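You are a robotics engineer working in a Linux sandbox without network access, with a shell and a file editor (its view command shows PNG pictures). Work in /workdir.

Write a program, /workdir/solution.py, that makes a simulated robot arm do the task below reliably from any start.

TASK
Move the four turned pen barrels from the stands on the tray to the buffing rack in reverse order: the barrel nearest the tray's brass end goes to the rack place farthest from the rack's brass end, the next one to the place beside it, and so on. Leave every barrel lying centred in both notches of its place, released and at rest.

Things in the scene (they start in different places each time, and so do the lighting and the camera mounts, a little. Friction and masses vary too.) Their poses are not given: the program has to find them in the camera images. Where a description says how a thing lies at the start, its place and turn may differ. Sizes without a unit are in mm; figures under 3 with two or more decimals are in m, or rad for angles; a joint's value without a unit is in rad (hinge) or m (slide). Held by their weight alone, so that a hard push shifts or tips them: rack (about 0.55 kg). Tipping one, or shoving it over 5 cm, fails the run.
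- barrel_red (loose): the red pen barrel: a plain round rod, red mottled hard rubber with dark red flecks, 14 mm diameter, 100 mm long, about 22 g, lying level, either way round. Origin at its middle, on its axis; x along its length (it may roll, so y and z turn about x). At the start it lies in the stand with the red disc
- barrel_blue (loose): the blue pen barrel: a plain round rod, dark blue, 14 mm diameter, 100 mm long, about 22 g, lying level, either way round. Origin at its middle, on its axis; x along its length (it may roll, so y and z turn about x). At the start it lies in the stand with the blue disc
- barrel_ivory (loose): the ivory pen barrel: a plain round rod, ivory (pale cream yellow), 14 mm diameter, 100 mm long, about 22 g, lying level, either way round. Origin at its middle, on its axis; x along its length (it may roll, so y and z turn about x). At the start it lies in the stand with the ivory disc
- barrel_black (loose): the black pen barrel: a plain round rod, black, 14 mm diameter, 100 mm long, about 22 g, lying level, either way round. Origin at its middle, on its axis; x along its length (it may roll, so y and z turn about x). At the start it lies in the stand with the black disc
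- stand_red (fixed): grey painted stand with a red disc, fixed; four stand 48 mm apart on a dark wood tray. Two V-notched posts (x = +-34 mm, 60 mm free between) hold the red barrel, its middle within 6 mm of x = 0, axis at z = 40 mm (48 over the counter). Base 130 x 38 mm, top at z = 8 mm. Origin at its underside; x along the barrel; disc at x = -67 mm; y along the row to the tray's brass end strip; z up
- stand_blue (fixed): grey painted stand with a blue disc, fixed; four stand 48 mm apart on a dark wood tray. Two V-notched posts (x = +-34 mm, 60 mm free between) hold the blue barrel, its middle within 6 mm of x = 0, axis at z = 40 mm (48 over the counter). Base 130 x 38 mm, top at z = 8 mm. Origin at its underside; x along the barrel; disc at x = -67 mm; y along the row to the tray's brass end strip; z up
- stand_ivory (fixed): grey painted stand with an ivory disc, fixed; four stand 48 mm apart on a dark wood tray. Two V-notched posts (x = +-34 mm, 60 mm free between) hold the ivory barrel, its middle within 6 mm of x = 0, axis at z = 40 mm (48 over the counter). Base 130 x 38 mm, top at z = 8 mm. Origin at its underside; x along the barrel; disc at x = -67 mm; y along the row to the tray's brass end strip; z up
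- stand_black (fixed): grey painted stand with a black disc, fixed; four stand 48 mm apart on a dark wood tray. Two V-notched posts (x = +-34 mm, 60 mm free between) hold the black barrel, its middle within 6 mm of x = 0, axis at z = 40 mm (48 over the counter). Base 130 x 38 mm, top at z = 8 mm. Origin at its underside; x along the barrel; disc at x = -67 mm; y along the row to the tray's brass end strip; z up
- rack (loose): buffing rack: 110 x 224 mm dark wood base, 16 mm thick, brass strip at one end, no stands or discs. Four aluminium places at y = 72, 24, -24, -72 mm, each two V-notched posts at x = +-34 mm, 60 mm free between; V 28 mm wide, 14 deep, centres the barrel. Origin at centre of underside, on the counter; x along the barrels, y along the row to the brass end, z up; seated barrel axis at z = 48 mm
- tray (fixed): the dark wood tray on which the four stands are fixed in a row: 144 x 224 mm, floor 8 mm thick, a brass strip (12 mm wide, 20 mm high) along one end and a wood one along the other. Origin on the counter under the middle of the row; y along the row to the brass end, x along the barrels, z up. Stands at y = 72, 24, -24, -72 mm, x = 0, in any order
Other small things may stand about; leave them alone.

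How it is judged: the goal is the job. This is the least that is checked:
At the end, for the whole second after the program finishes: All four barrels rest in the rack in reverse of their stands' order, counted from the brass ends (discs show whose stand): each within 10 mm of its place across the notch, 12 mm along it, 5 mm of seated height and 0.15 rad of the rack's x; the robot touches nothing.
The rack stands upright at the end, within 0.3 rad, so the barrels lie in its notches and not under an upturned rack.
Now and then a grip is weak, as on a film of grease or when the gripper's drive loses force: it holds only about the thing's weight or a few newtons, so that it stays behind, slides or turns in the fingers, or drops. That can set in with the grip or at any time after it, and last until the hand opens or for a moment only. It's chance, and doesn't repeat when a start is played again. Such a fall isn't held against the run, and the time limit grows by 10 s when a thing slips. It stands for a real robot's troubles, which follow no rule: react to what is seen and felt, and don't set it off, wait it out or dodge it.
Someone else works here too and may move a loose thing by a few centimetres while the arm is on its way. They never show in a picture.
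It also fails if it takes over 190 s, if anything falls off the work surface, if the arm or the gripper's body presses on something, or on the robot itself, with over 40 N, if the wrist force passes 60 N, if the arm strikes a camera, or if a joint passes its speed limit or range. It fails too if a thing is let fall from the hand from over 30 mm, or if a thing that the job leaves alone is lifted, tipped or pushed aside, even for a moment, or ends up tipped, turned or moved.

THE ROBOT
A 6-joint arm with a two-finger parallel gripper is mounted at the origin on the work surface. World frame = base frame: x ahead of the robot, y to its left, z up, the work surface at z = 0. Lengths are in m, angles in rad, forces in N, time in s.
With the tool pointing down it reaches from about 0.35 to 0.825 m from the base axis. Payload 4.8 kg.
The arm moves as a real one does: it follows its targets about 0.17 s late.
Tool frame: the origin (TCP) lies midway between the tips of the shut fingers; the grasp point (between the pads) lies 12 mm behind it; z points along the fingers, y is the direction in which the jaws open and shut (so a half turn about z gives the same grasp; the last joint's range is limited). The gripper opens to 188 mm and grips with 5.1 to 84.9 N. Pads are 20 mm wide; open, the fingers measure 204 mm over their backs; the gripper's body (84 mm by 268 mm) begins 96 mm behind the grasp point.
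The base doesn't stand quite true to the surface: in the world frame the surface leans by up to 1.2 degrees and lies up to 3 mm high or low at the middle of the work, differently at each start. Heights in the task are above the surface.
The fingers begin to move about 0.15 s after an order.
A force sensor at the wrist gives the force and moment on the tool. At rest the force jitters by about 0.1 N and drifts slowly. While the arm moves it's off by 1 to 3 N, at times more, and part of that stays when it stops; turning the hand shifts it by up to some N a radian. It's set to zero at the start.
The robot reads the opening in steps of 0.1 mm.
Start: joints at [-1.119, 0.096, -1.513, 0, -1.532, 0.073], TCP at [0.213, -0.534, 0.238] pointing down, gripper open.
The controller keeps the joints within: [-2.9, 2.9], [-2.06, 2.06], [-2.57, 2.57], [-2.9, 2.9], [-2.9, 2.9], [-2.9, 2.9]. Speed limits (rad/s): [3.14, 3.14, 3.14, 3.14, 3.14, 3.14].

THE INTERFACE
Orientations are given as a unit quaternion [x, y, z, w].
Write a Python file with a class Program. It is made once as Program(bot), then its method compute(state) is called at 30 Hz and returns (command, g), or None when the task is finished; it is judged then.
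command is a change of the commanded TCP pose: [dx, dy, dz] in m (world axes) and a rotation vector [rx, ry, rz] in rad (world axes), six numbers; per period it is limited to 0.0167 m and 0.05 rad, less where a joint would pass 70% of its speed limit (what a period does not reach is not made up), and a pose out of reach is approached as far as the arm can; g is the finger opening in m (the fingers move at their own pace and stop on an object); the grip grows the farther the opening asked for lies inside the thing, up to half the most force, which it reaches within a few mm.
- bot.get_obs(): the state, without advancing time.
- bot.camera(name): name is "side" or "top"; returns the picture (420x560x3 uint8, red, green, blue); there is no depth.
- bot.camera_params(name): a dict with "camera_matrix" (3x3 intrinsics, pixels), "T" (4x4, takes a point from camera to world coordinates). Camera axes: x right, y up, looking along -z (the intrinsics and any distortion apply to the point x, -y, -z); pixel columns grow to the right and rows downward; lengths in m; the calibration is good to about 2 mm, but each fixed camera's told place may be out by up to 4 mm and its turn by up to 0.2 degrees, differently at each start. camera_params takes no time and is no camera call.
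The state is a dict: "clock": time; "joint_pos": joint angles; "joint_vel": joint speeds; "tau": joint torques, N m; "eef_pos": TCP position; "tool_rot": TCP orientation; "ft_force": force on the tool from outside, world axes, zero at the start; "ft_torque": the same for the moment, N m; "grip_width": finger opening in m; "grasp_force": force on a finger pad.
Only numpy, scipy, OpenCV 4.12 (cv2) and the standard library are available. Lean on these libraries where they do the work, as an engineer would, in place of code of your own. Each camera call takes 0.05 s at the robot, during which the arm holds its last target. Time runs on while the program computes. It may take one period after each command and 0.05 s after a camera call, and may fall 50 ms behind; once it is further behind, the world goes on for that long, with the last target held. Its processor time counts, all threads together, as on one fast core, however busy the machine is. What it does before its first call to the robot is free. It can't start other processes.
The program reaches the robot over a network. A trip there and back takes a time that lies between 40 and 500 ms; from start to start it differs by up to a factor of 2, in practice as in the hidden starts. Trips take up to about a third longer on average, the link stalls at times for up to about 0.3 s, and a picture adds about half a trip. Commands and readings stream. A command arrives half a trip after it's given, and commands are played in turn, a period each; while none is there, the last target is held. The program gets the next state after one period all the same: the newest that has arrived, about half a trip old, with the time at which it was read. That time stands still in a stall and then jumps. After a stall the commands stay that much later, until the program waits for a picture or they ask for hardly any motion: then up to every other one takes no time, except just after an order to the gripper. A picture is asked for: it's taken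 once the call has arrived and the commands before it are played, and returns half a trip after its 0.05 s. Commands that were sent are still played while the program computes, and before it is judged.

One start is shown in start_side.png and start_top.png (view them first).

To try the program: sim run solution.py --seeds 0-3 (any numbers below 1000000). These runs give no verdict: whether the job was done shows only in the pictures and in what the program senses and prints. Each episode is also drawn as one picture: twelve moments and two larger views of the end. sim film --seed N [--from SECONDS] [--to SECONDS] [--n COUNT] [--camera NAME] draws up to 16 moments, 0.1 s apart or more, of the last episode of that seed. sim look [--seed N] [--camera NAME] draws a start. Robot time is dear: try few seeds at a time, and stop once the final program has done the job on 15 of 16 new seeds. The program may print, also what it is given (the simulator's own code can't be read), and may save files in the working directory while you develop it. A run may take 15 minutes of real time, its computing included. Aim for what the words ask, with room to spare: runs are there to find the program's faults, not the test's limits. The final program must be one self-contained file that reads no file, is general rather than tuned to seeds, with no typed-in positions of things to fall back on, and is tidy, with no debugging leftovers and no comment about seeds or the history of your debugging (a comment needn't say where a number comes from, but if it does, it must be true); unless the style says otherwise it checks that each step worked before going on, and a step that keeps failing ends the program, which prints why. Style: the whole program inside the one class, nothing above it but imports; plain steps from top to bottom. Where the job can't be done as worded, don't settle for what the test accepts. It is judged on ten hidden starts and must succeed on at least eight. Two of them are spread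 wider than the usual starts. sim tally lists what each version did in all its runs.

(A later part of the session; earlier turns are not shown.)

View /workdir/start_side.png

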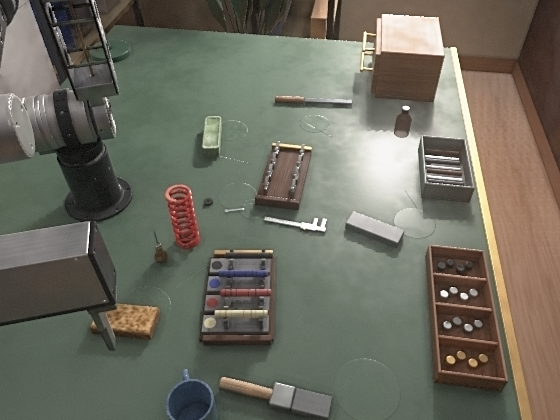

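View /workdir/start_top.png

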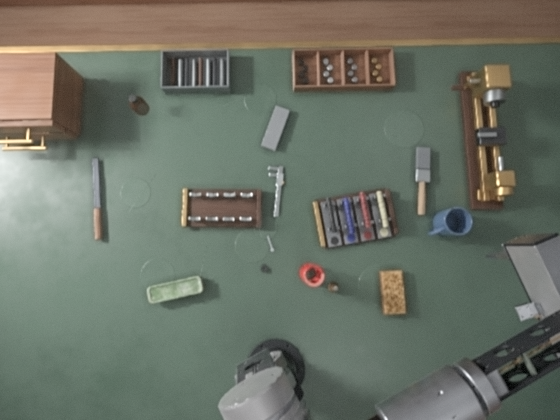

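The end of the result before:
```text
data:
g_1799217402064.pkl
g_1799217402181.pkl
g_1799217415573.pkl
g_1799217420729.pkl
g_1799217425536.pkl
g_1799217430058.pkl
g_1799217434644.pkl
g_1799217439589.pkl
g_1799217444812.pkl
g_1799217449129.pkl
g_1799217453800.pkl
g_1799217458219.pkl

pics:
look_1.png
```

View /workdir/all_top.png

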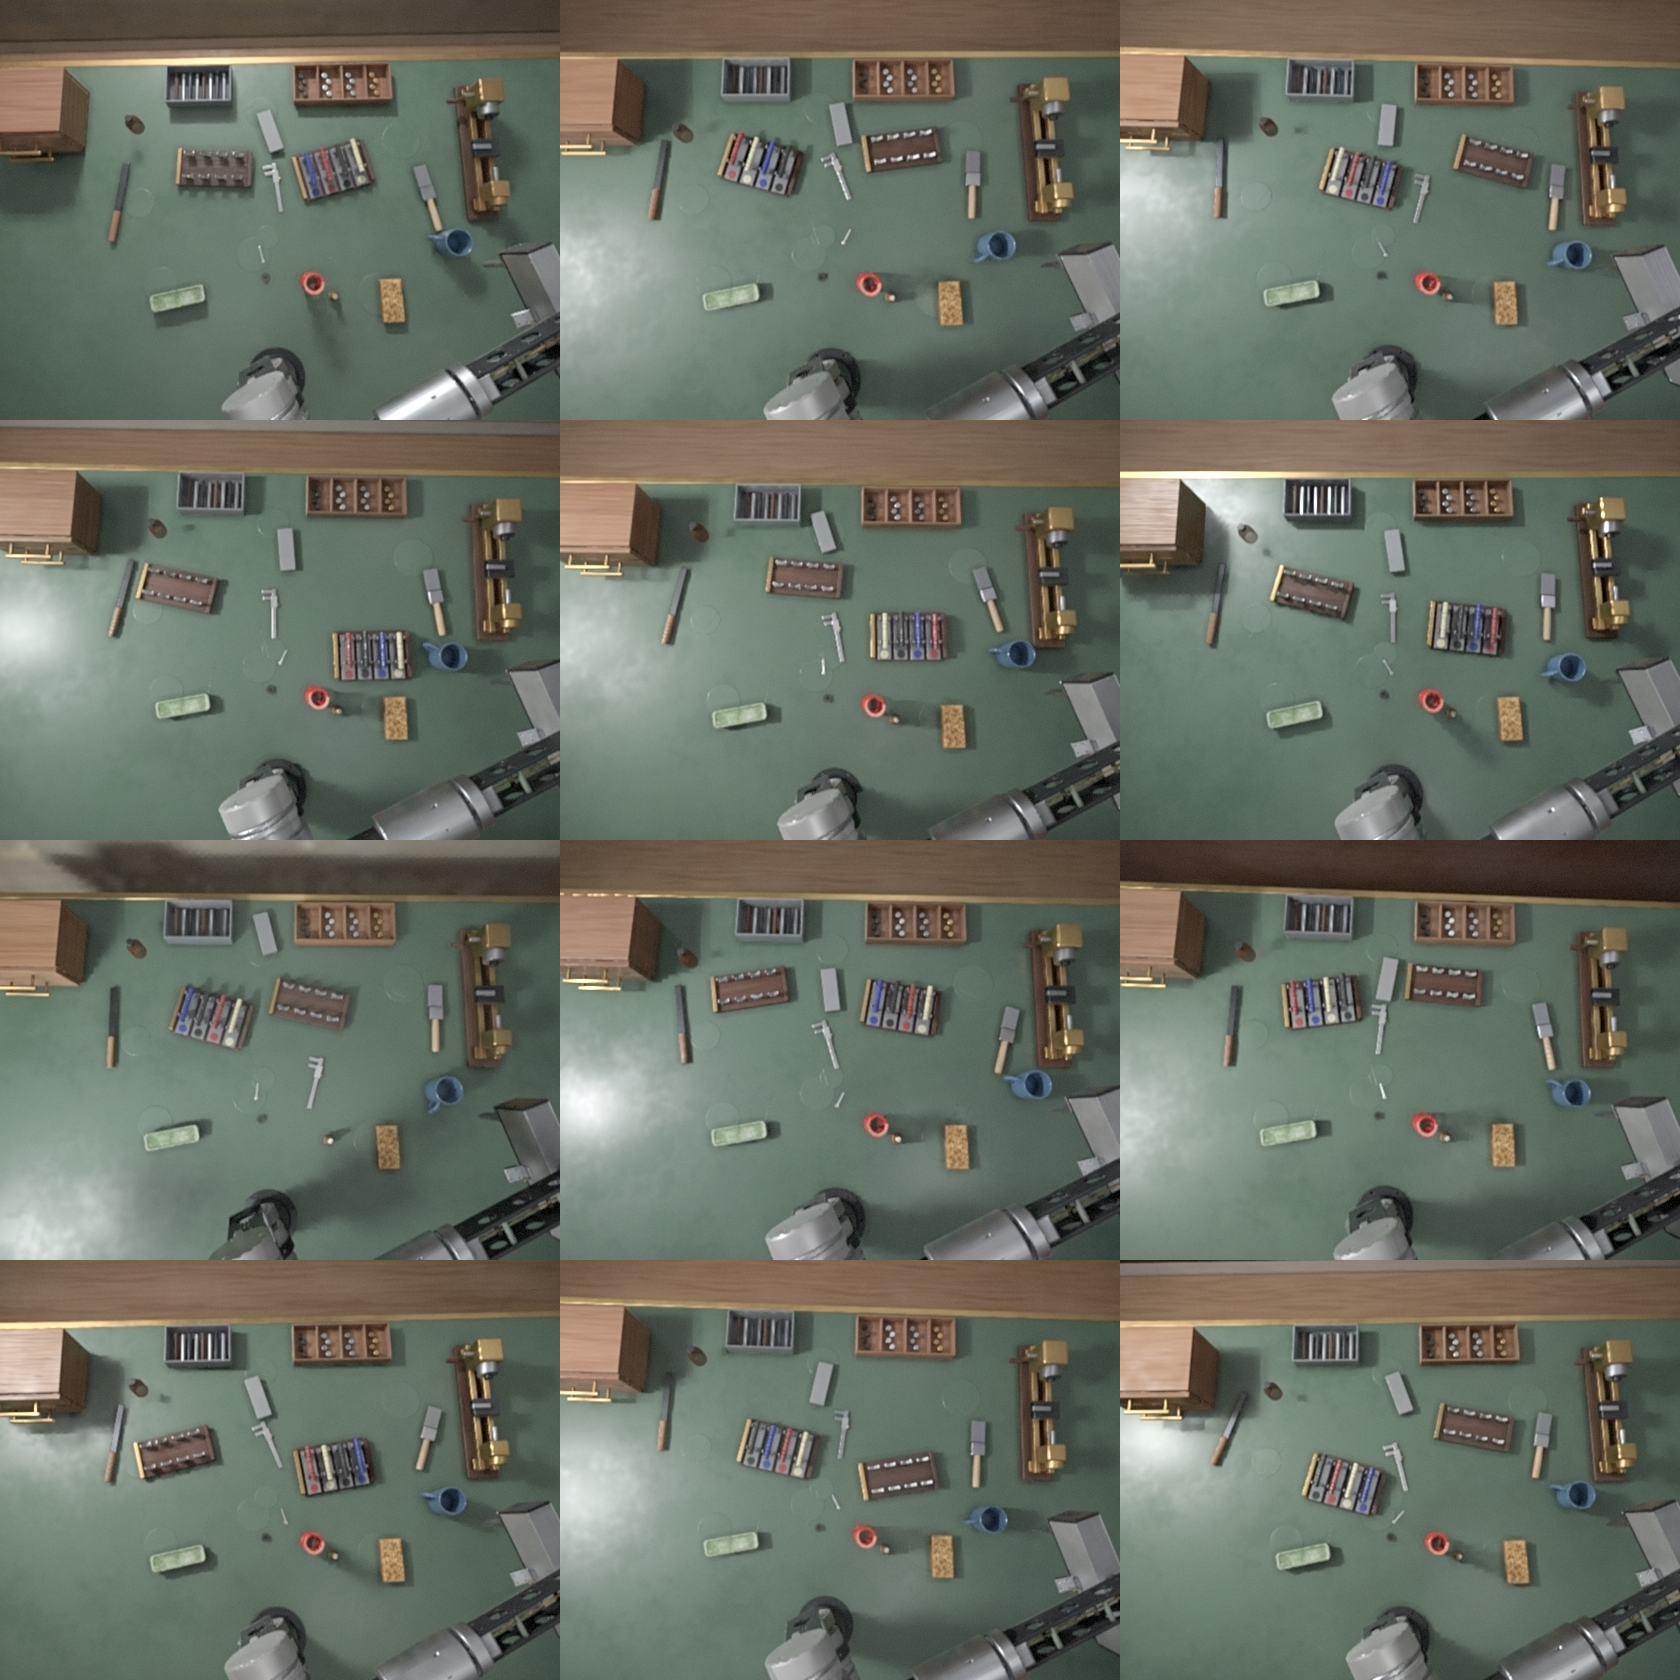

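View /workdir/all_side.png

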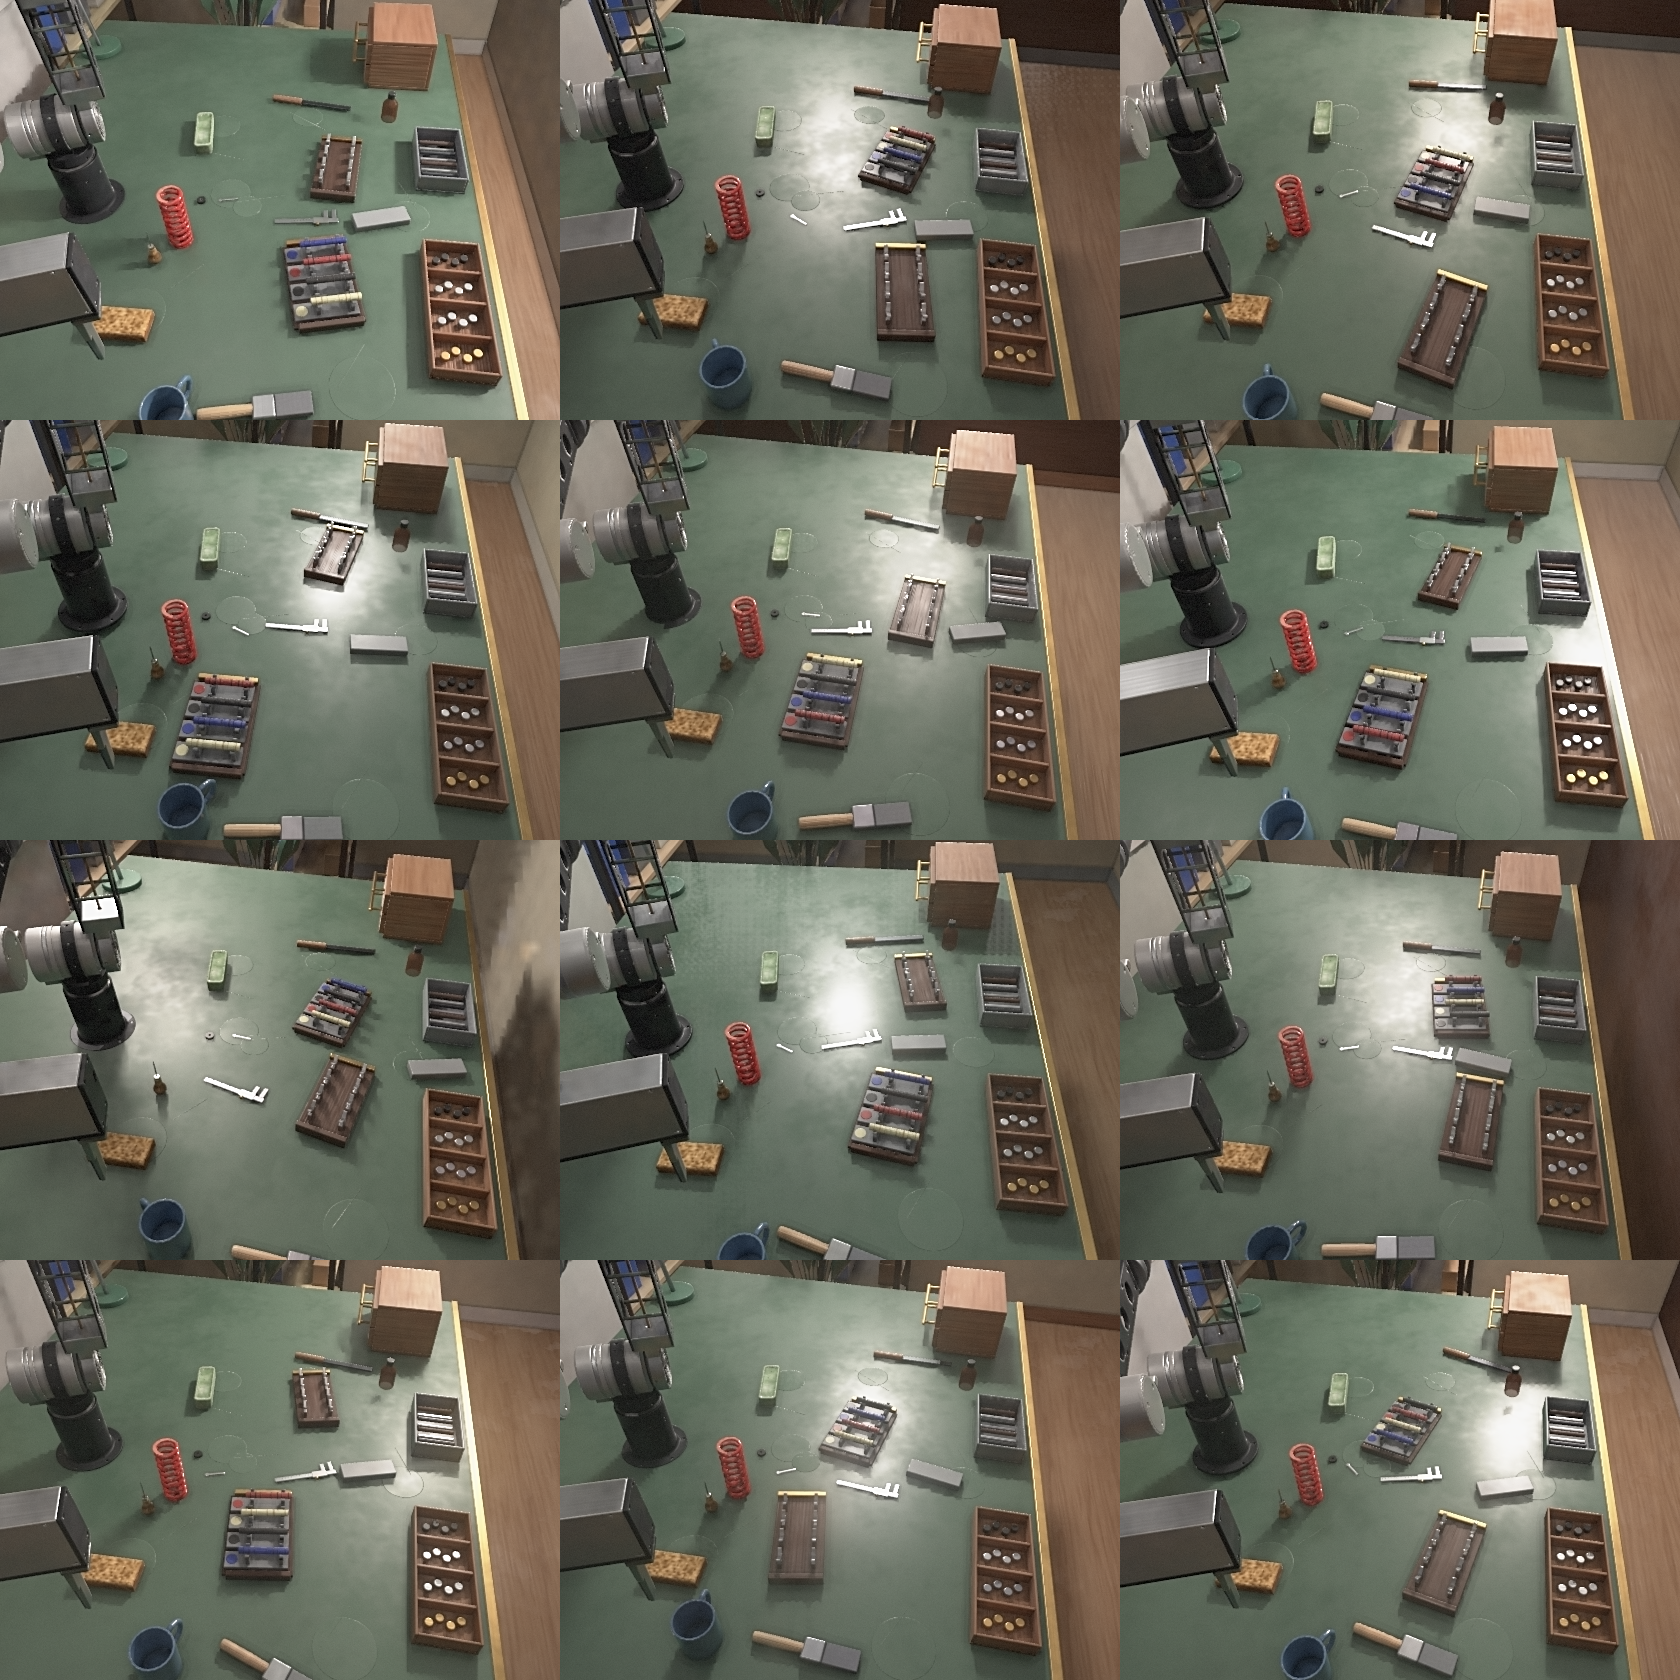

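```bash
cd /workdir; cat > zoom.py <<'E'
import pickle,cv2,numpy as np
def L(i): return pickle.load(open('data/s%d.pkl'%i,'rb'))
def c(im,x,y,w=130,h=110,k=6): return cv2.resize(im[y-h//2:y+h//2,x-w//2:x+w//2],None,fx=k,fy=k,interpolation=cv2.INTER_CUBIC)
a=L(0);b=L(9);e=L(10)
im=np.vstack([np.hstack([c(a['top'][0],333,168),c(a['top'][0],215,168)]),np.hstack([c(b['side'][0],258,275),c(e['side'][0],238,277)]),np.hstack([c(L(3)['side'][0],333,135),c(e['side'][0],298,170)])])
cv2.imwrite('z.png',im[...,::-1])
E
python3 zoom.py
```

View /workdir/z.png

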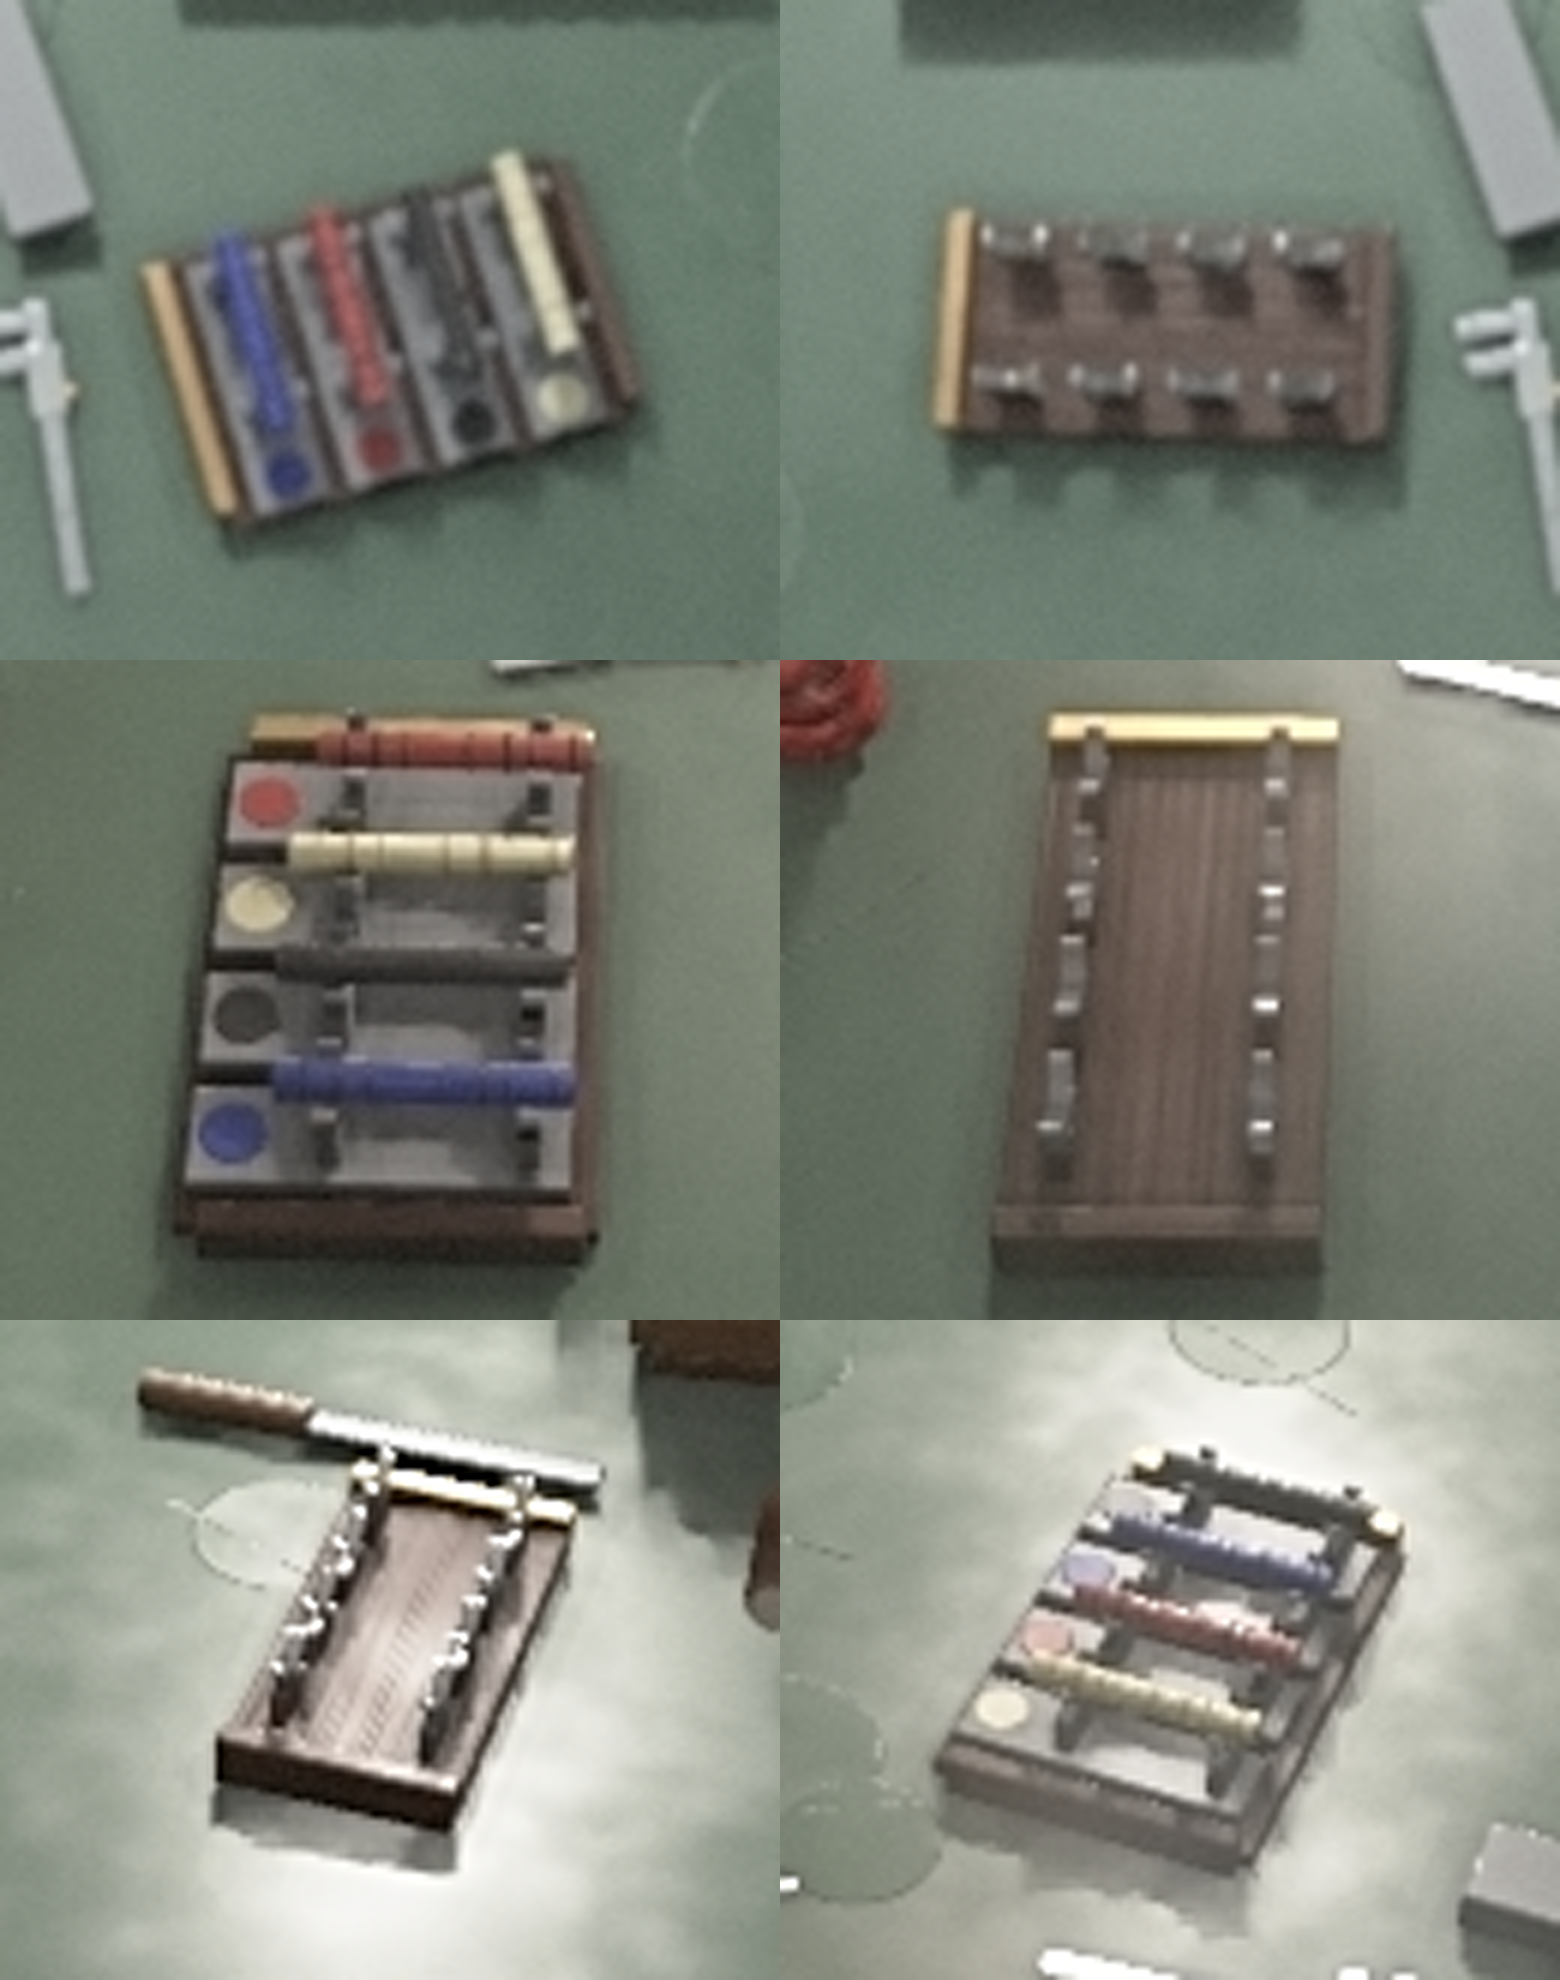

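```bash
cd /workdir; cat > p0.py <<'E'
import pickle,cv2,numpy as np,time
from scipy.optimize import minimize
def L(i): return pickle.load(open('data/s%d.pkl'%i,'rb'))
def proj(cp,P):
    T=cp['T'];K=cp['camera_matrix'];q=(P-T[:3,3])@T[:3,:3]*[1,-1,-1]
    return (q@K.T)[...,:2]/q[...,2:]
def W(pose,P):
    c,s=np.cos(pose[3]),np.sin(pose[3]);return P@np.array([[c,s,0],[-s,c,0],[0,0,1]])+pose[:3]
def rect(im,cp,pose,xs,ys,z):
    X,Y=np.meshgrid(xs,ys,indexing='ij');uv=proj(cp,W(pose,np.dstack([X,Y,X*0+z]))).astype('f4')
    return cv2.remap(im,uv[...,0],uv[...,1],cv2.INTER_CUBIC)
def feat(im):
    f=im.astype('f4');r,g,b=cv2.split(f);s=f.mean(2)+20
    return np.dstack([np.clip((r-g)/s/.12,-1,1),np.clip(((r+g)/2-b)/60,0,1)])
if __name__=='__main__':
  out=[];P={}
  for i in range(12):
    d=L(i);im,cp=d['top'];t=time.time()
    xs=np.arange(.2,1,.004);ys=np.arange(-.7,.7,.004)
    F=feat(rect(im,cp,np.zeros(4),xs,ys,.016))
    g=np.arange(-38,39)*.004;X,Y=np.meshgrid(g,g,indexing='ij')
    for name,x0,x1 in(('rack',-.055,.055),('tray',-.087,.057)):
        best=(-9,)
        for a in np.arange(-np.pi,np.pi,np.pi/36):
            x=np.cos(a)*X+np.sin(a)*Y;y=-np.sin(a)*X+np.cos(a)*Y
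            dd=np.maximum(np.maximum(x0-x,x-x1),abs(y)-.112)
            ins=dd<0;ring=(dd>0)&(dd<.016);br=ins&(y>.1)
            T=np.zeros(X.shape+(2,),'f4')
            if name=='rack': wood=ins&(abs(abs(x-.005)-.034)>.012); T[...,0]=wood/wood.sum()-ring/ring.sum()
            else:
                wood=ins&(dd>-.008); T[...,0]=wood/wood.sum()-ring/ring.sum(); m=dd<-.015; T[...,0]-=0*m/m.sum()
            rest=ins&~br
            T[...,1]=br/br.sum()-2*rest/rest.sum()
            R=cv2.matchTemplate(F,T,cv2.TM_CCORR);_,v,_,l=cv2.minMaxLoc(R)
            if v>best[0]:best=(v,xs[l[1]+38],ys[l[0]+38],a)
        print(i,name,np.round(best,3),round(time.time()-t,2));P[i,name]=np.array([best[1],best[2],0,best[3]])
    out.append(F)
  cv2.imwrite('z.png',cv2.resize(np.vstack([np.hstack([f[...,0]*127+128,f[...,1]*255]) for f in out[:4]]),None,fx=2,fy=2))
E
python3 p0.py
```

View /workdir/z.png

```text
0 rack [ 1.788  0.596  0.18  -0.087] 0.28
0 tray [ 1.397  0.6   -0.172  0.262] 0.55
1 rack [ 1.791  0.648 -0.212  0.087] 0.28
1 tray [ 1.452  0.62   0.204 -0.262] 0.54
2 rack [ 1.84   0.62  -0.308 -0.262] 0.28
2 tray [ 1.526  0.58   0.088 -0.262] 0.57
3 rack [ 1.721  0.568  0.312 -0.175] 0.28
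3 tray [ 1.452  0.396 -0.268  0.087] 0.55
4 rack [ 1.762  0.628  0.1   -0.087] 0.28
4 tray [ 1.528  0.468 -0.212 -0.   ] 0.55
5 rack [ 1.893  0.576  0.236 -0.262] 0.28
5 tray [ 1.415  0.476 -0.22  -0.087] 0.56
6 rack [ 1.645  0.612 -0.116 -0.175] 0.28
6 tray [ 1.182  0.58   0.172 -0.262] 0.56
7 rack [1.634 0.64  0.276 0.175] 0.28
7 tray [ 1.411  0.608 -0.18  -0.175] 0.55
8 rack [ 1.669  0.664 -0.164 -0.087] 0.28
8 tray [1.456 0.616 0.204 0.175] 0.57
9 rack [1.738 0.536 0.292 0.262] 0.28
9 tray [ 1.452  0.496 -0.18   0.175] 0.54
10 rack [ 1.927  0.432 -0.204  0.175] 0.28
10 tray [ 1.396  0.516  0.148 -0.175] 0.55
11 rack [ 1.738  0.592 -0.228 -0.175] 0.27
11 tray [ 1.475  0.44   0.156 -0.262] 0.54
[ WARN:0@6.968] global loadsave.cpp:1063 imwrite_ Unsupported depth image for selected encoder is fallbacked to CV_8U.
```

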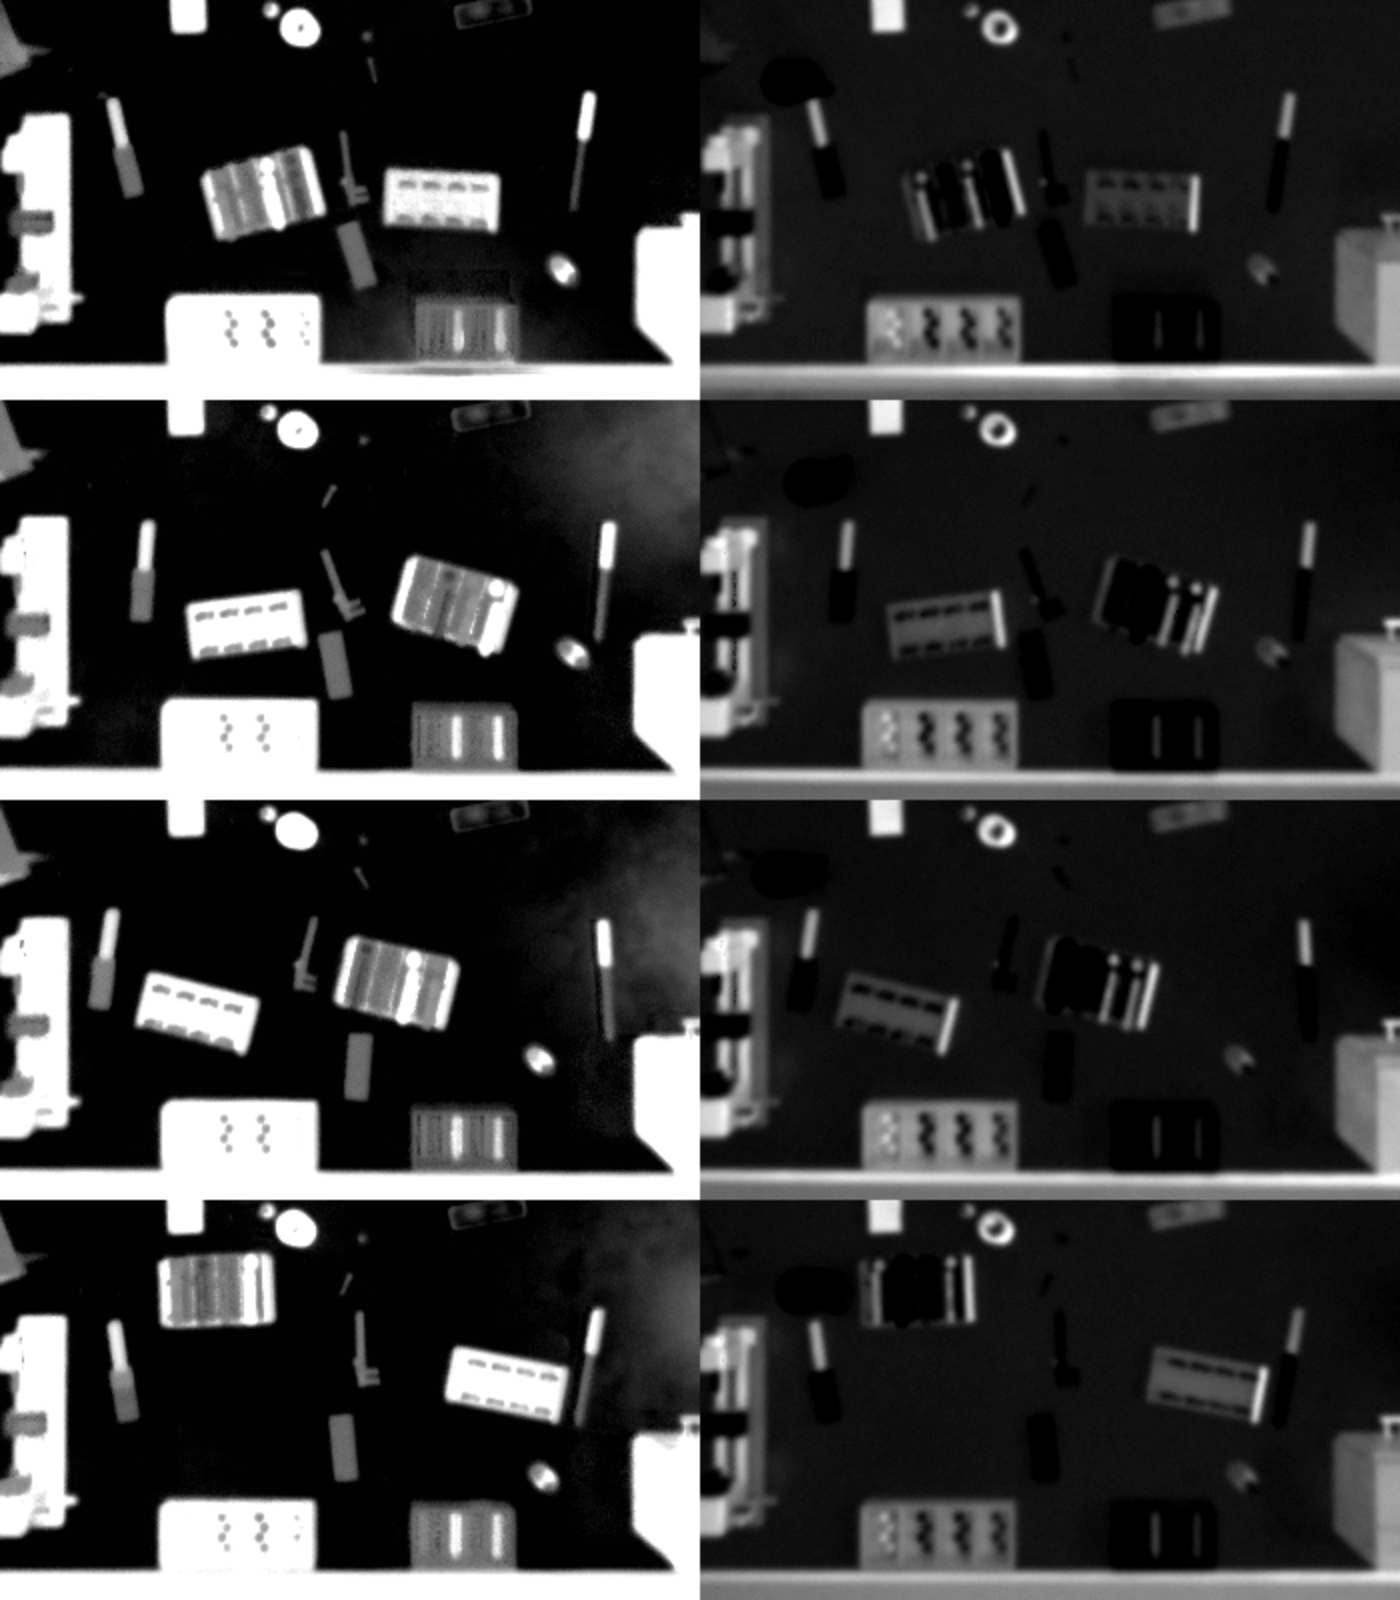

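```bash
cd /workdir; cat > p1.py <<'E'
from p0 import *
from scipy.ndimage import map_coordinates
C={9:([.536,.292,0,.262],[.496,-.18,0,.175]),4:([.628,.1,0,-.087],[.468,-.212,0,0]),10:([.432,-.204,0,.175],[.516,.148,0,-.175]),1:([.648,-.212,0,.087],[.62,.204,0,-.262])}
rows=[]
for i,k,cam in((9,1,'side'),(4,1,'side'),(4,1,'top'),(10,0,'side'),(1,0,'side'),(10,0,'top')):
    d=L(i);im,cp=d[cam];pose=np.array(C[i][k],float)
    xs=np.arange(-.11,.11,.0004);ys=np.arange(.15,-.15,-.0004)
    r=rect(im,cp,pose,xs,ys,.016).transpose(1,0,2).copy()
    for x in np.arange(-.1,.101,.02): c=int((x+.11)/.0004); cv2.line(r,(c,0),(c,750),(255,255,0) if abs(x)<1e-6 else (0,160,160),1)
    for y in np.arange(-.14,.141,.02): c=int((.15-y)/.0004); cv2.line(r,(0,c),(550,c),(255,255,0) if abs(y)<1e-6 else (0,160,160),1)
    rows.append(r)
cv2.imwrite('z.png',np.vstack([np.hstack(rows[:3]),np.hstack(rows[3:])])[...,::-1])
E
python3 p1.py
```

View /workdir/z.png

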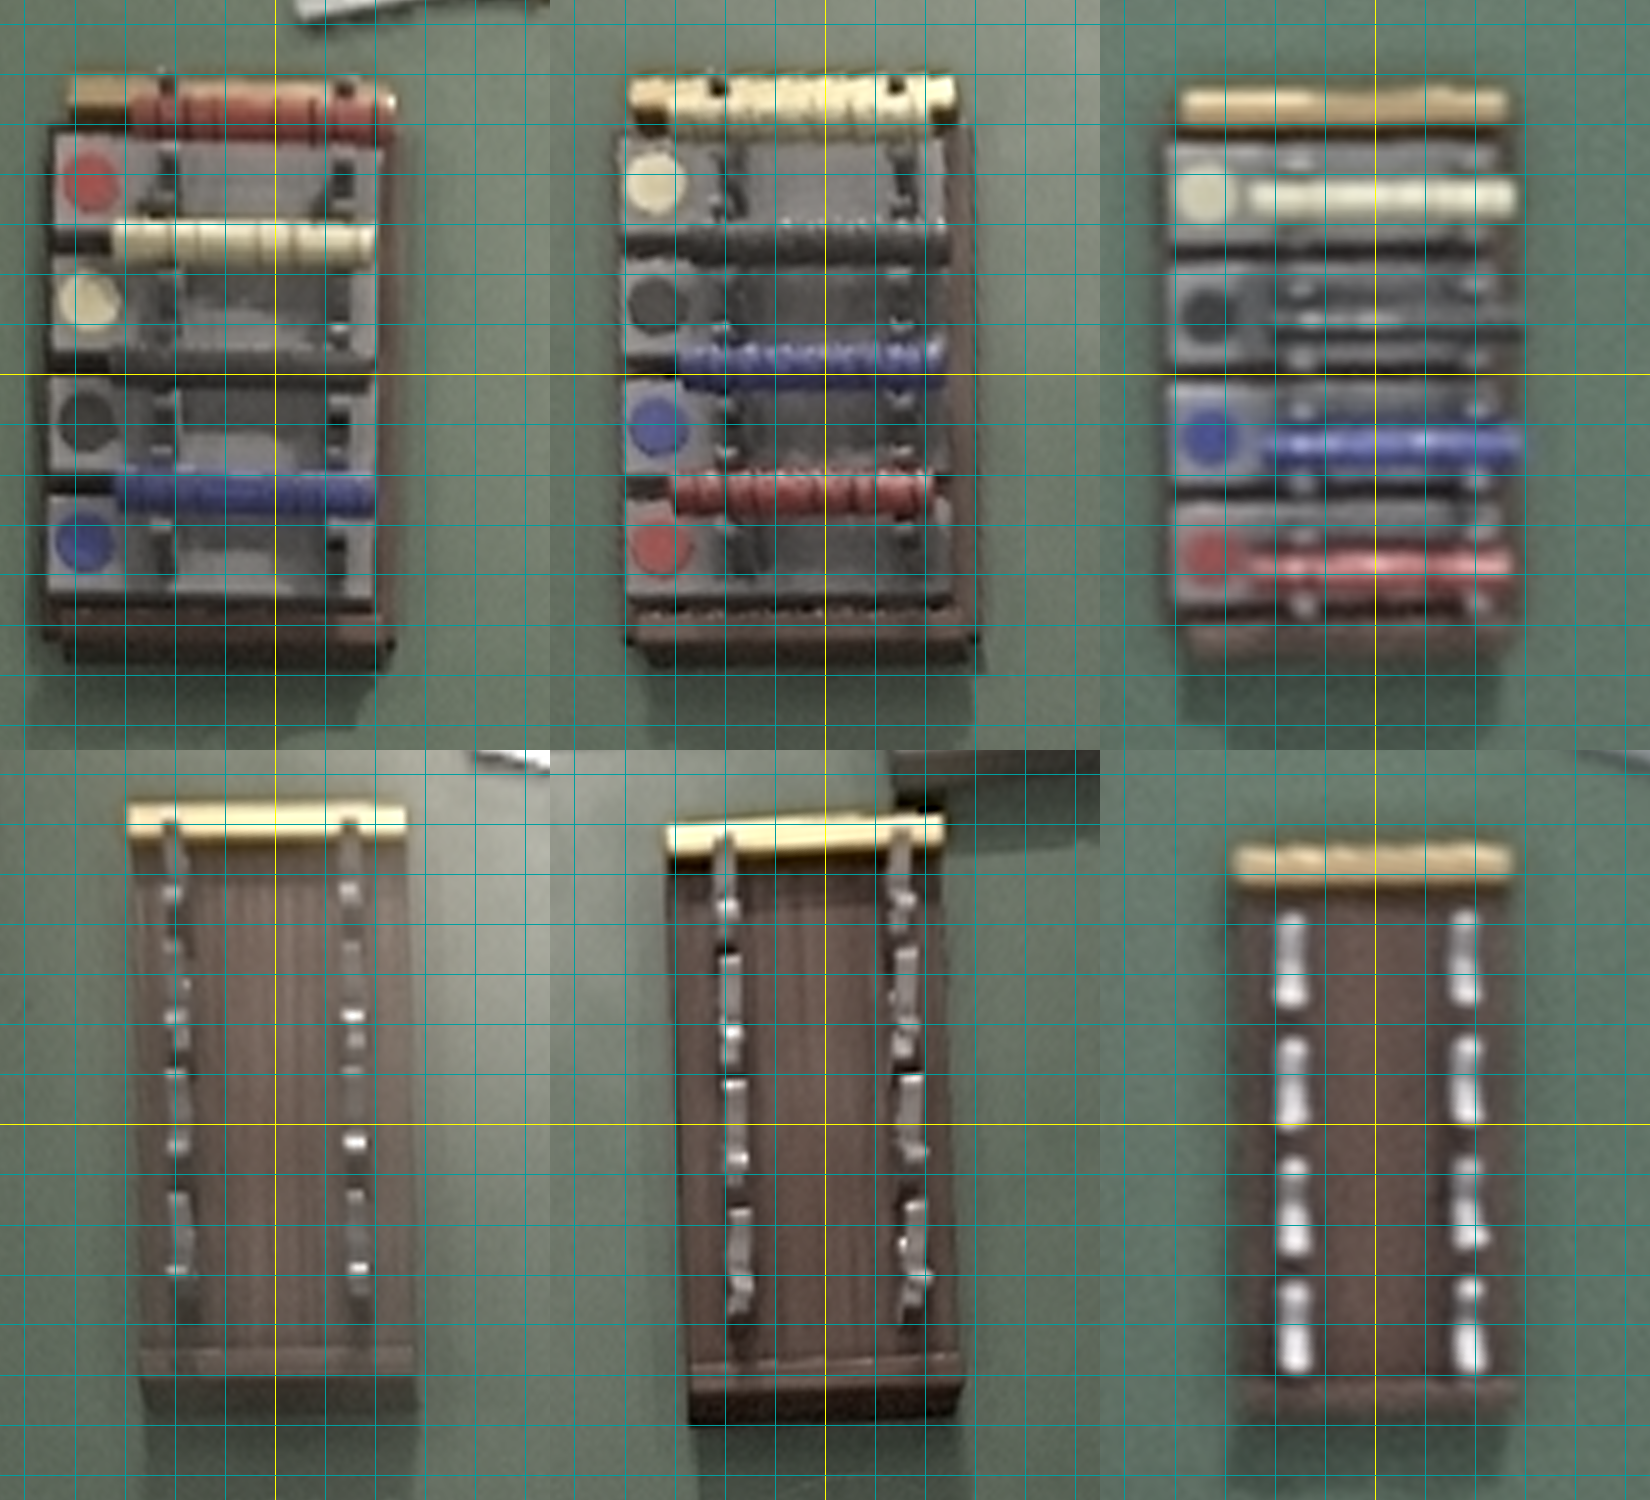

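```bash
cd /workdir; cat > p2.py <<'E'
from p0 import *
import itertools
from scipy.ndimage import map_coordinates
def chans(im):
    f=im.astype('f4');r,g,b=cv2.split(f)
    return dict(red=(r-g)/8,yel=((r+g)/2-b)/20,lum=f.mean(2)/25)
def box(x0,x1,y0,y1,z0,z1): return np.array(list(itertools.product((x0,x1),(y0,y1),(z0,z1))))/1000
G=dict(rh=24,rh2=24,sx0=-82,sx1=48,tx0=-84,tx1=60,bx0=-77,bx1=53,th=20,pz=48)
def model(name,G):
    if name=='rack':
        o=[('red',np.vstack([box(-55,55,-112,112,0,16),box(-55,55,-112,-100,0,G['rh2']),box(-55,55,100,112,0,G['rh'])])[:,:],1)]
        o=[('red',box(-55,55,-100,100,0,16),1,'x'),('red',box(-55,55,-112,112,0,G['rh2']),1,'y'),('yel',box(-55,55,100,112,G['rh'],G['rh']),1,'xy')]
        for x in(-34,34):
            for y in(72,24,-24,-72): o.append(('red',box(x-4,x+4,y-16,y+16,G['pz']-8,G['pz']),-.5,'x'))
        return o
    o=[('red',box(G['tx0'],G['tx1'],-100,100,0,8),1,'x'),('red',box(G['bx0'],G['bx1'],-112,112,0,G['th']),1,'y'),('yel',box(G['bx0'],G['bx1'],100,112,G['th'],G['th']),1,'xy')]
    for y in(72,24,-24,-72):
        o.append(('lum',box(G['sx0'],G['sx1'],y-19,y+19,16,16),.5,'xy'))
        a=np.arange(16)*np.pi/8; o.append(('disc',np.c_[-67+12*np.cos(a),y+12*np.sin(a),16.5+0*a]/1000,1,'xy'))
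    return o
def samples(mod,cp,pose):
    S=[]
    for ch,P,w,ax in mod:
        uv=proj(cp,W(pose,P));h=cv2.convexHull(uv.astype('f4'),returnPoints=False).ravel();c=uv[h].mean(0)
        for a,b in zip(h,np.roll(h,-1)):
            e=P[b]-P[a];l=np.linalg.norm(e)
            if ch!='disc' and not(('x' in ax and abs(e[1])>.9*l) or('y' in ax and abs(e[0])>.9*l)):continue
            n=max(1,int(l/.004));t=(np.arange(n)+.5)/n
            d=uv[b]-uv[a];nn=np.array([d[1],-d[0]])/np.linalg.norm(d)
            if nn@(c-uv[a])<0:nn=-nn
            for tt in t:S.append((ch,P[a]+tt*e,nn,w))
    return np.array([s[0] for s in S]),np.array([s[1] for s in S]),np.array([s[2] for s in S]),np.array([s[3] for s in S])
def grads(im):
    c=chans(im);F=np.dstack([c['red'],c['yel'],c['lum']]);F=cv2.GaussianBlur(F,(0,0),.6);return F
def score(F,cp,S,pose):
    ch,P,N,w=S;uv=proj(cp,W(pose,P))
    q=np.stack([uv+.8*N,uv-.8*N]).astype('f4')
    v=np.stack([map_coordinates(F[...,k],[q[...,1],q[...,0]],order=1) for k in range(3)],-1);d=v[0]-v[1]
    g=np.where(ch=='red',d[:,0],np.where(ch=='yel',d[:,1],np.where(ch=='lum',d[:,2],np.linalg.norm(d,axis=1))))
    g=g*w; return np.mean(g/np.sqrt(np.sqrt(1+g*g)))
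def fit(F,cp,mod,pose,r):
    S=samples(mod,cp,pose)
    if r:
        c=[pose+[a,b,0,0] for a in np.arange(-r,r+1e-6,.002) for b in np.arange(-r,r+1e-6,.002)]
        pose=max(c,key=lambda p:score(F,cp,S,p))
    f=lambda x:pose+np.array([x[0]*.001,x[1]*.001,0,x[2]*.01])
    R=minimize(lambda x:-score(F,cp,S,f(x)),np.zeros(3),method='Nelder-Mead',options=dict(initial_simplex=np.vstack([np.zeros(3),2*np.eye(3)]),xatol=.05,fatol=1e-3))
    return f(R.x),-R.fun
if __name__=='__main__':
  import subprocess,re
  C={}
  for l in subprocess.getoutput('python3 p0.py 2>/dev/null').splitlines():
    a=l.replace('[',' ').replace(']',' ').split();C[int(a[0]),a[1]]=np.array([float(a[3]),float(a[4]),0,float(a[5])])
  R={};FF={}
  for (i,n),p in C.items():
    d=L(i)
    for cam in('top','top2','side'):
        FF[i,cam]=grads(d[cam][0]),d[cam][1]
        R[i,n,cam]=fit(*FF[i,cam],model(n,G),p if cam!='side' else R[i,n,'top'][0],.012)
    a,b,c=[R[i,n,k] for k in('top','top2','side')]
    print(i,n,a[0].round(4),((b[0]-a[0])*1000).round(1),((c[0]-a[0])*1000).round(1),round(a[1],2),round(c[1],2))
  pickle.dump(R,open('data/R.pkl','wb'))
  for k in G:
    n='rack' if k in('rh','rh2','pz') else 'tray'
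    for cam in('top','side'):
      sc=[]
      for dv in range(-6,7):
        m=model(n,{**G,k:G[k]+dv});sc.append(np.mean([score(*FF[i,cam],samples(m,FF[i,cam][1],R[i,n,cam][0]),R[i,n,cam][0]) for i in range(12)]))
      print(k,cam,G[k]+np.argmax(sc)-6,np.round(np.array(sc)-max(sc),3))
E
python3 p2.py
```

```text
0 rack [ 0.5978  0.1795  0.     -0.0517] [ 0.  -0.   0.   0.9] [  5.2 -12.8   0.   -1. ] 0.51 0.59
0 tray [ 0.5996 -0.1733  0.      0.2548] [ 0.1  0.   0.  -0.1] [  4.9 -12.6   0.  -17.4] 0.65 0.52
1 rack [ 0.6477 -0.2097  0.      0.1238] [ 0.1 -0.   0.   0.7] [-4.8  1.1  0.   3.2] 0.54 0.46
1 tray [ 0.6196  0.2026  0.     -0.2778] [ 0.   0.   0.  -0.3] [-5.4  5.2  0.  13.5] 0.77 0.54
2 rack [ 0.6231 -0.3075  0.     -0.2568] [-0.   0.   0.  -1.1] [ 0.6  0.7  0.  10.9] 0.53 0.5
2 tray [ 0.5776  0.0872  0.     -0.2293] [ 0.1 -0.   0.  -0.1] [-1.4  2.4  0.  12.3] 0.81 0.59
3 rack [ 0.5659  0.3106  0.     -0.1905] [ 0.  -0.   0.   0.3] [ -0.9 -11.9   0.   10.4] 0.63 0.31
3 tray [ 0.3929 -0.2682  0.      0.045 ] [-0.1 -0.   0.  -1. ] [  3.   -8.8   0.  -29.1] 0.73 0.44
4 rack [ 0.6285  0.1004  0.     -0.076 ] [ 0.  -0.   0.   0.2] [-0.4 -6.9  0.   5.9] 0.56 0.31
4 tray [ 0.4677 -0.2105  0.      0.0101] [ 0.  -0.   0.  -0.9] [  0.5   0.5   0.  -10.2] 0.72 0.51
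5 rack [ 0.5757  0.2362  0.     -0.2569] [ 0.1  0.   0.  -0.1] [-0.8  6.6  0.  14.8] 0.56 0.5
5 tray [ 0.4748 -0.2202  0.     -0.1247] [ 0.  -0.   0.   0.8] [ 2.5 -5.3  0.   5.4] 0.7 0.54
6 rack [ 0.6103 -0.1148  0.     -0.2108] [ 0.1  0.1  0.  -1.7] [ 3.   4.1  0.  -4.8] 0.48 0.47
6 tray [ 0.5783  0.172   0.     -0.2553] [ 0.   0.   0.  -0.7] [  3.6   4.9   0.  -10.1] 0.66 0.57
7 rack [0.643  0.2743 0.     0.1792] [-0.2  0.   0.  -3.6] [-2.6  5.2  0.   3.4] 0.58 0.36
7 tray [ 0.6103 -0.181   0.     -0.1557] [ 0. -0.  0. -0.] [-0.9  0.5  0.   0.3] 0.75 0.47
8 rack [ 0.6654 -0.161   0.     -0.0743] [0.  0.1 0.  1.7] [-0.8 -2.9  0.   1.6] 0.56 0.49
8 tray [0.617  0.2028 0.     0.1587] [ 0.  -0.1  0.   0.3] [-0.6 -4.7  0.   2.2] 0.8 0.46
9 rack [0.5365 0.2919 0.     0.2342] [-0.2 -0.   0.  -0.5] [-9.6 -1.3  0.  -7.1] 0.55 0.42
9 tray [ 0.4951 -0.1789  0.      0.1537] [-0.1 -0.   0.  -0.6] [-7.2 -0.8  0.  -9.4] 0.72 0.6
10 rack [ 0.432  -0.2049  0.      0.1875] [-0.1 -0.   0.  -0.5] [-2.8 11.7  0.   4.7] 0.58 0.35
10 tray [ 0.5166  0.1486  0.     -0.2028] [ 0.1 -0.   0.  -0.5] [-2.5 11.8  0.  -2.8] 0.71 0.42
11 rack [ 0.591  -0.2272  0.     -0.2071] [-0.2 -0.   0.   0.1] [5.2 3.4 0.  1.6] 0.52 0.4
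11 tray [ 0.437   0.1553  0.     -0.2722] [-0.1  0.1  0.   0.9] [5.1 0.5 0.  9.3] 0.77 0.5
rh top 22 [-0.002 -0.001 -0.    -0.     0.    -0.    -0.    -0.001 -0.002 -0.002
 -0.004 -0.005 -0.006]
rh side 23 [-0.033 -0.024 -0.016 -0.008 -0.003  0.    -0.    -0.003 -0.01  -0.019
 -0.03  -0.042 -0.053]
rh2 top 28 [-0.007 -0.006 -0.004 -0.003 -0.003 -0.002 -0.001 -0.001 -0.    -0.
  0.    -0.    -0.   ]
rh2 side 25 [-0.031 -0.026 -0.02  -0.014 -0.008 -0.004 -0.     0.    -0.002 -0.005
 -0.009 -0.013 -0.017]
sx0 top -82 [-0.054 -0.045 -0.033 -0.02  -0.01  -0.003  0.    -0.001 -0.006 -0.012
 -0.021 -0.029 -0.036]
sx0 side -81 [-0.052 -0.05  -0.046 -0.038 -0.025 -0.011 -0.002  0.    -0.005 -0.015
 -0.026 -0.034 -0.04 ]
sx1 top 48 [-0.01  -0.008 -0.006 -0.004 -0.002 -0.     0.    -0.001 -0.003 -0.007
 -0.012 -0.018 -0.024]
sx1 side 48 [-0.03  -0.025 -0.02  -0.013 -0.007 -0.002  0.    -0.003 -0.012 -0.022
 -0.03  -0.035 -0.039]
tx0 top -86 [-0.005 -0.003 -0.001 -0.     0.    -0.001 -0.003 -0.005 -0.009 -0.013
 -0.017 -0.021 -0.025]
tx0 side -86 [-0.009 -0.005 -0.002 -0.001  0.    -0.001 -0.002 -0.005 -0.008 -0.012
 -0.015 -0.018 -0.021]
tx1 top 60 [-0.022 -0.016 -0.01  -0.006 -0.003 -0.001  0.    -0.    -0.002 -0.004
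 -0.007 -0.011 -0.015]
tx1 side 58 [-0.017 -0.009 -0.004 -0.001  0.    -0.001 -0.003 -0.007 -0.012 -0.018
 -0.024 -0.029 -0.034]
bx0 top -72 [-0.004 -0.003 -0.003 -0.002 -0.001 -0.001 -0.001 -0.    -0.    -0.
 -0.     0.    -0.   ]
bx0 side -74 [-0.004 -0.003 -0.002 -0.002 -0.002 -0.001 -0.001 -0.001 -0.001  0.
 -0.    -0.    -0.   ]
bx1 top 47 [ 0.    -0.    -0.    -0.    -0.    -0.    -0.001 -0.001 -0.002 -0.002
 -0.003 -0.004 -0.005]
bx1 side 50 [-0.    -0.    -0.     0.    -0.001 -0.001 -0.001 -0.001 -0.003 -0.003
 -0.003 -0.004 -0.005]
th top 21 [-0.004 -0.003 -0.002 -0.001 -0.001 -0.    -0.     0.    -0.    -0.
 -0.    -0.001 -0.002]
th side 24 [-0.036 -0.03  -0.025 -0.02  -0.015 -0.011 -0.007 -0.005 -0.002 -0.001
  0.    -0.001 -0.003]
pz top 42 [ 0.    -0.001 -0.001 -0.002 -0.004 -0.005 -0.006 -0.008 -0.01  -0.011
 -0.013 -0.015 -0.018]
pz side 42 [ 0.    -0.001 -0.001 -0.002 -0.003 -0.005 -0.006 -0.007 -0.009 -0.011
 -0.012 -0.014 -0.016]
```

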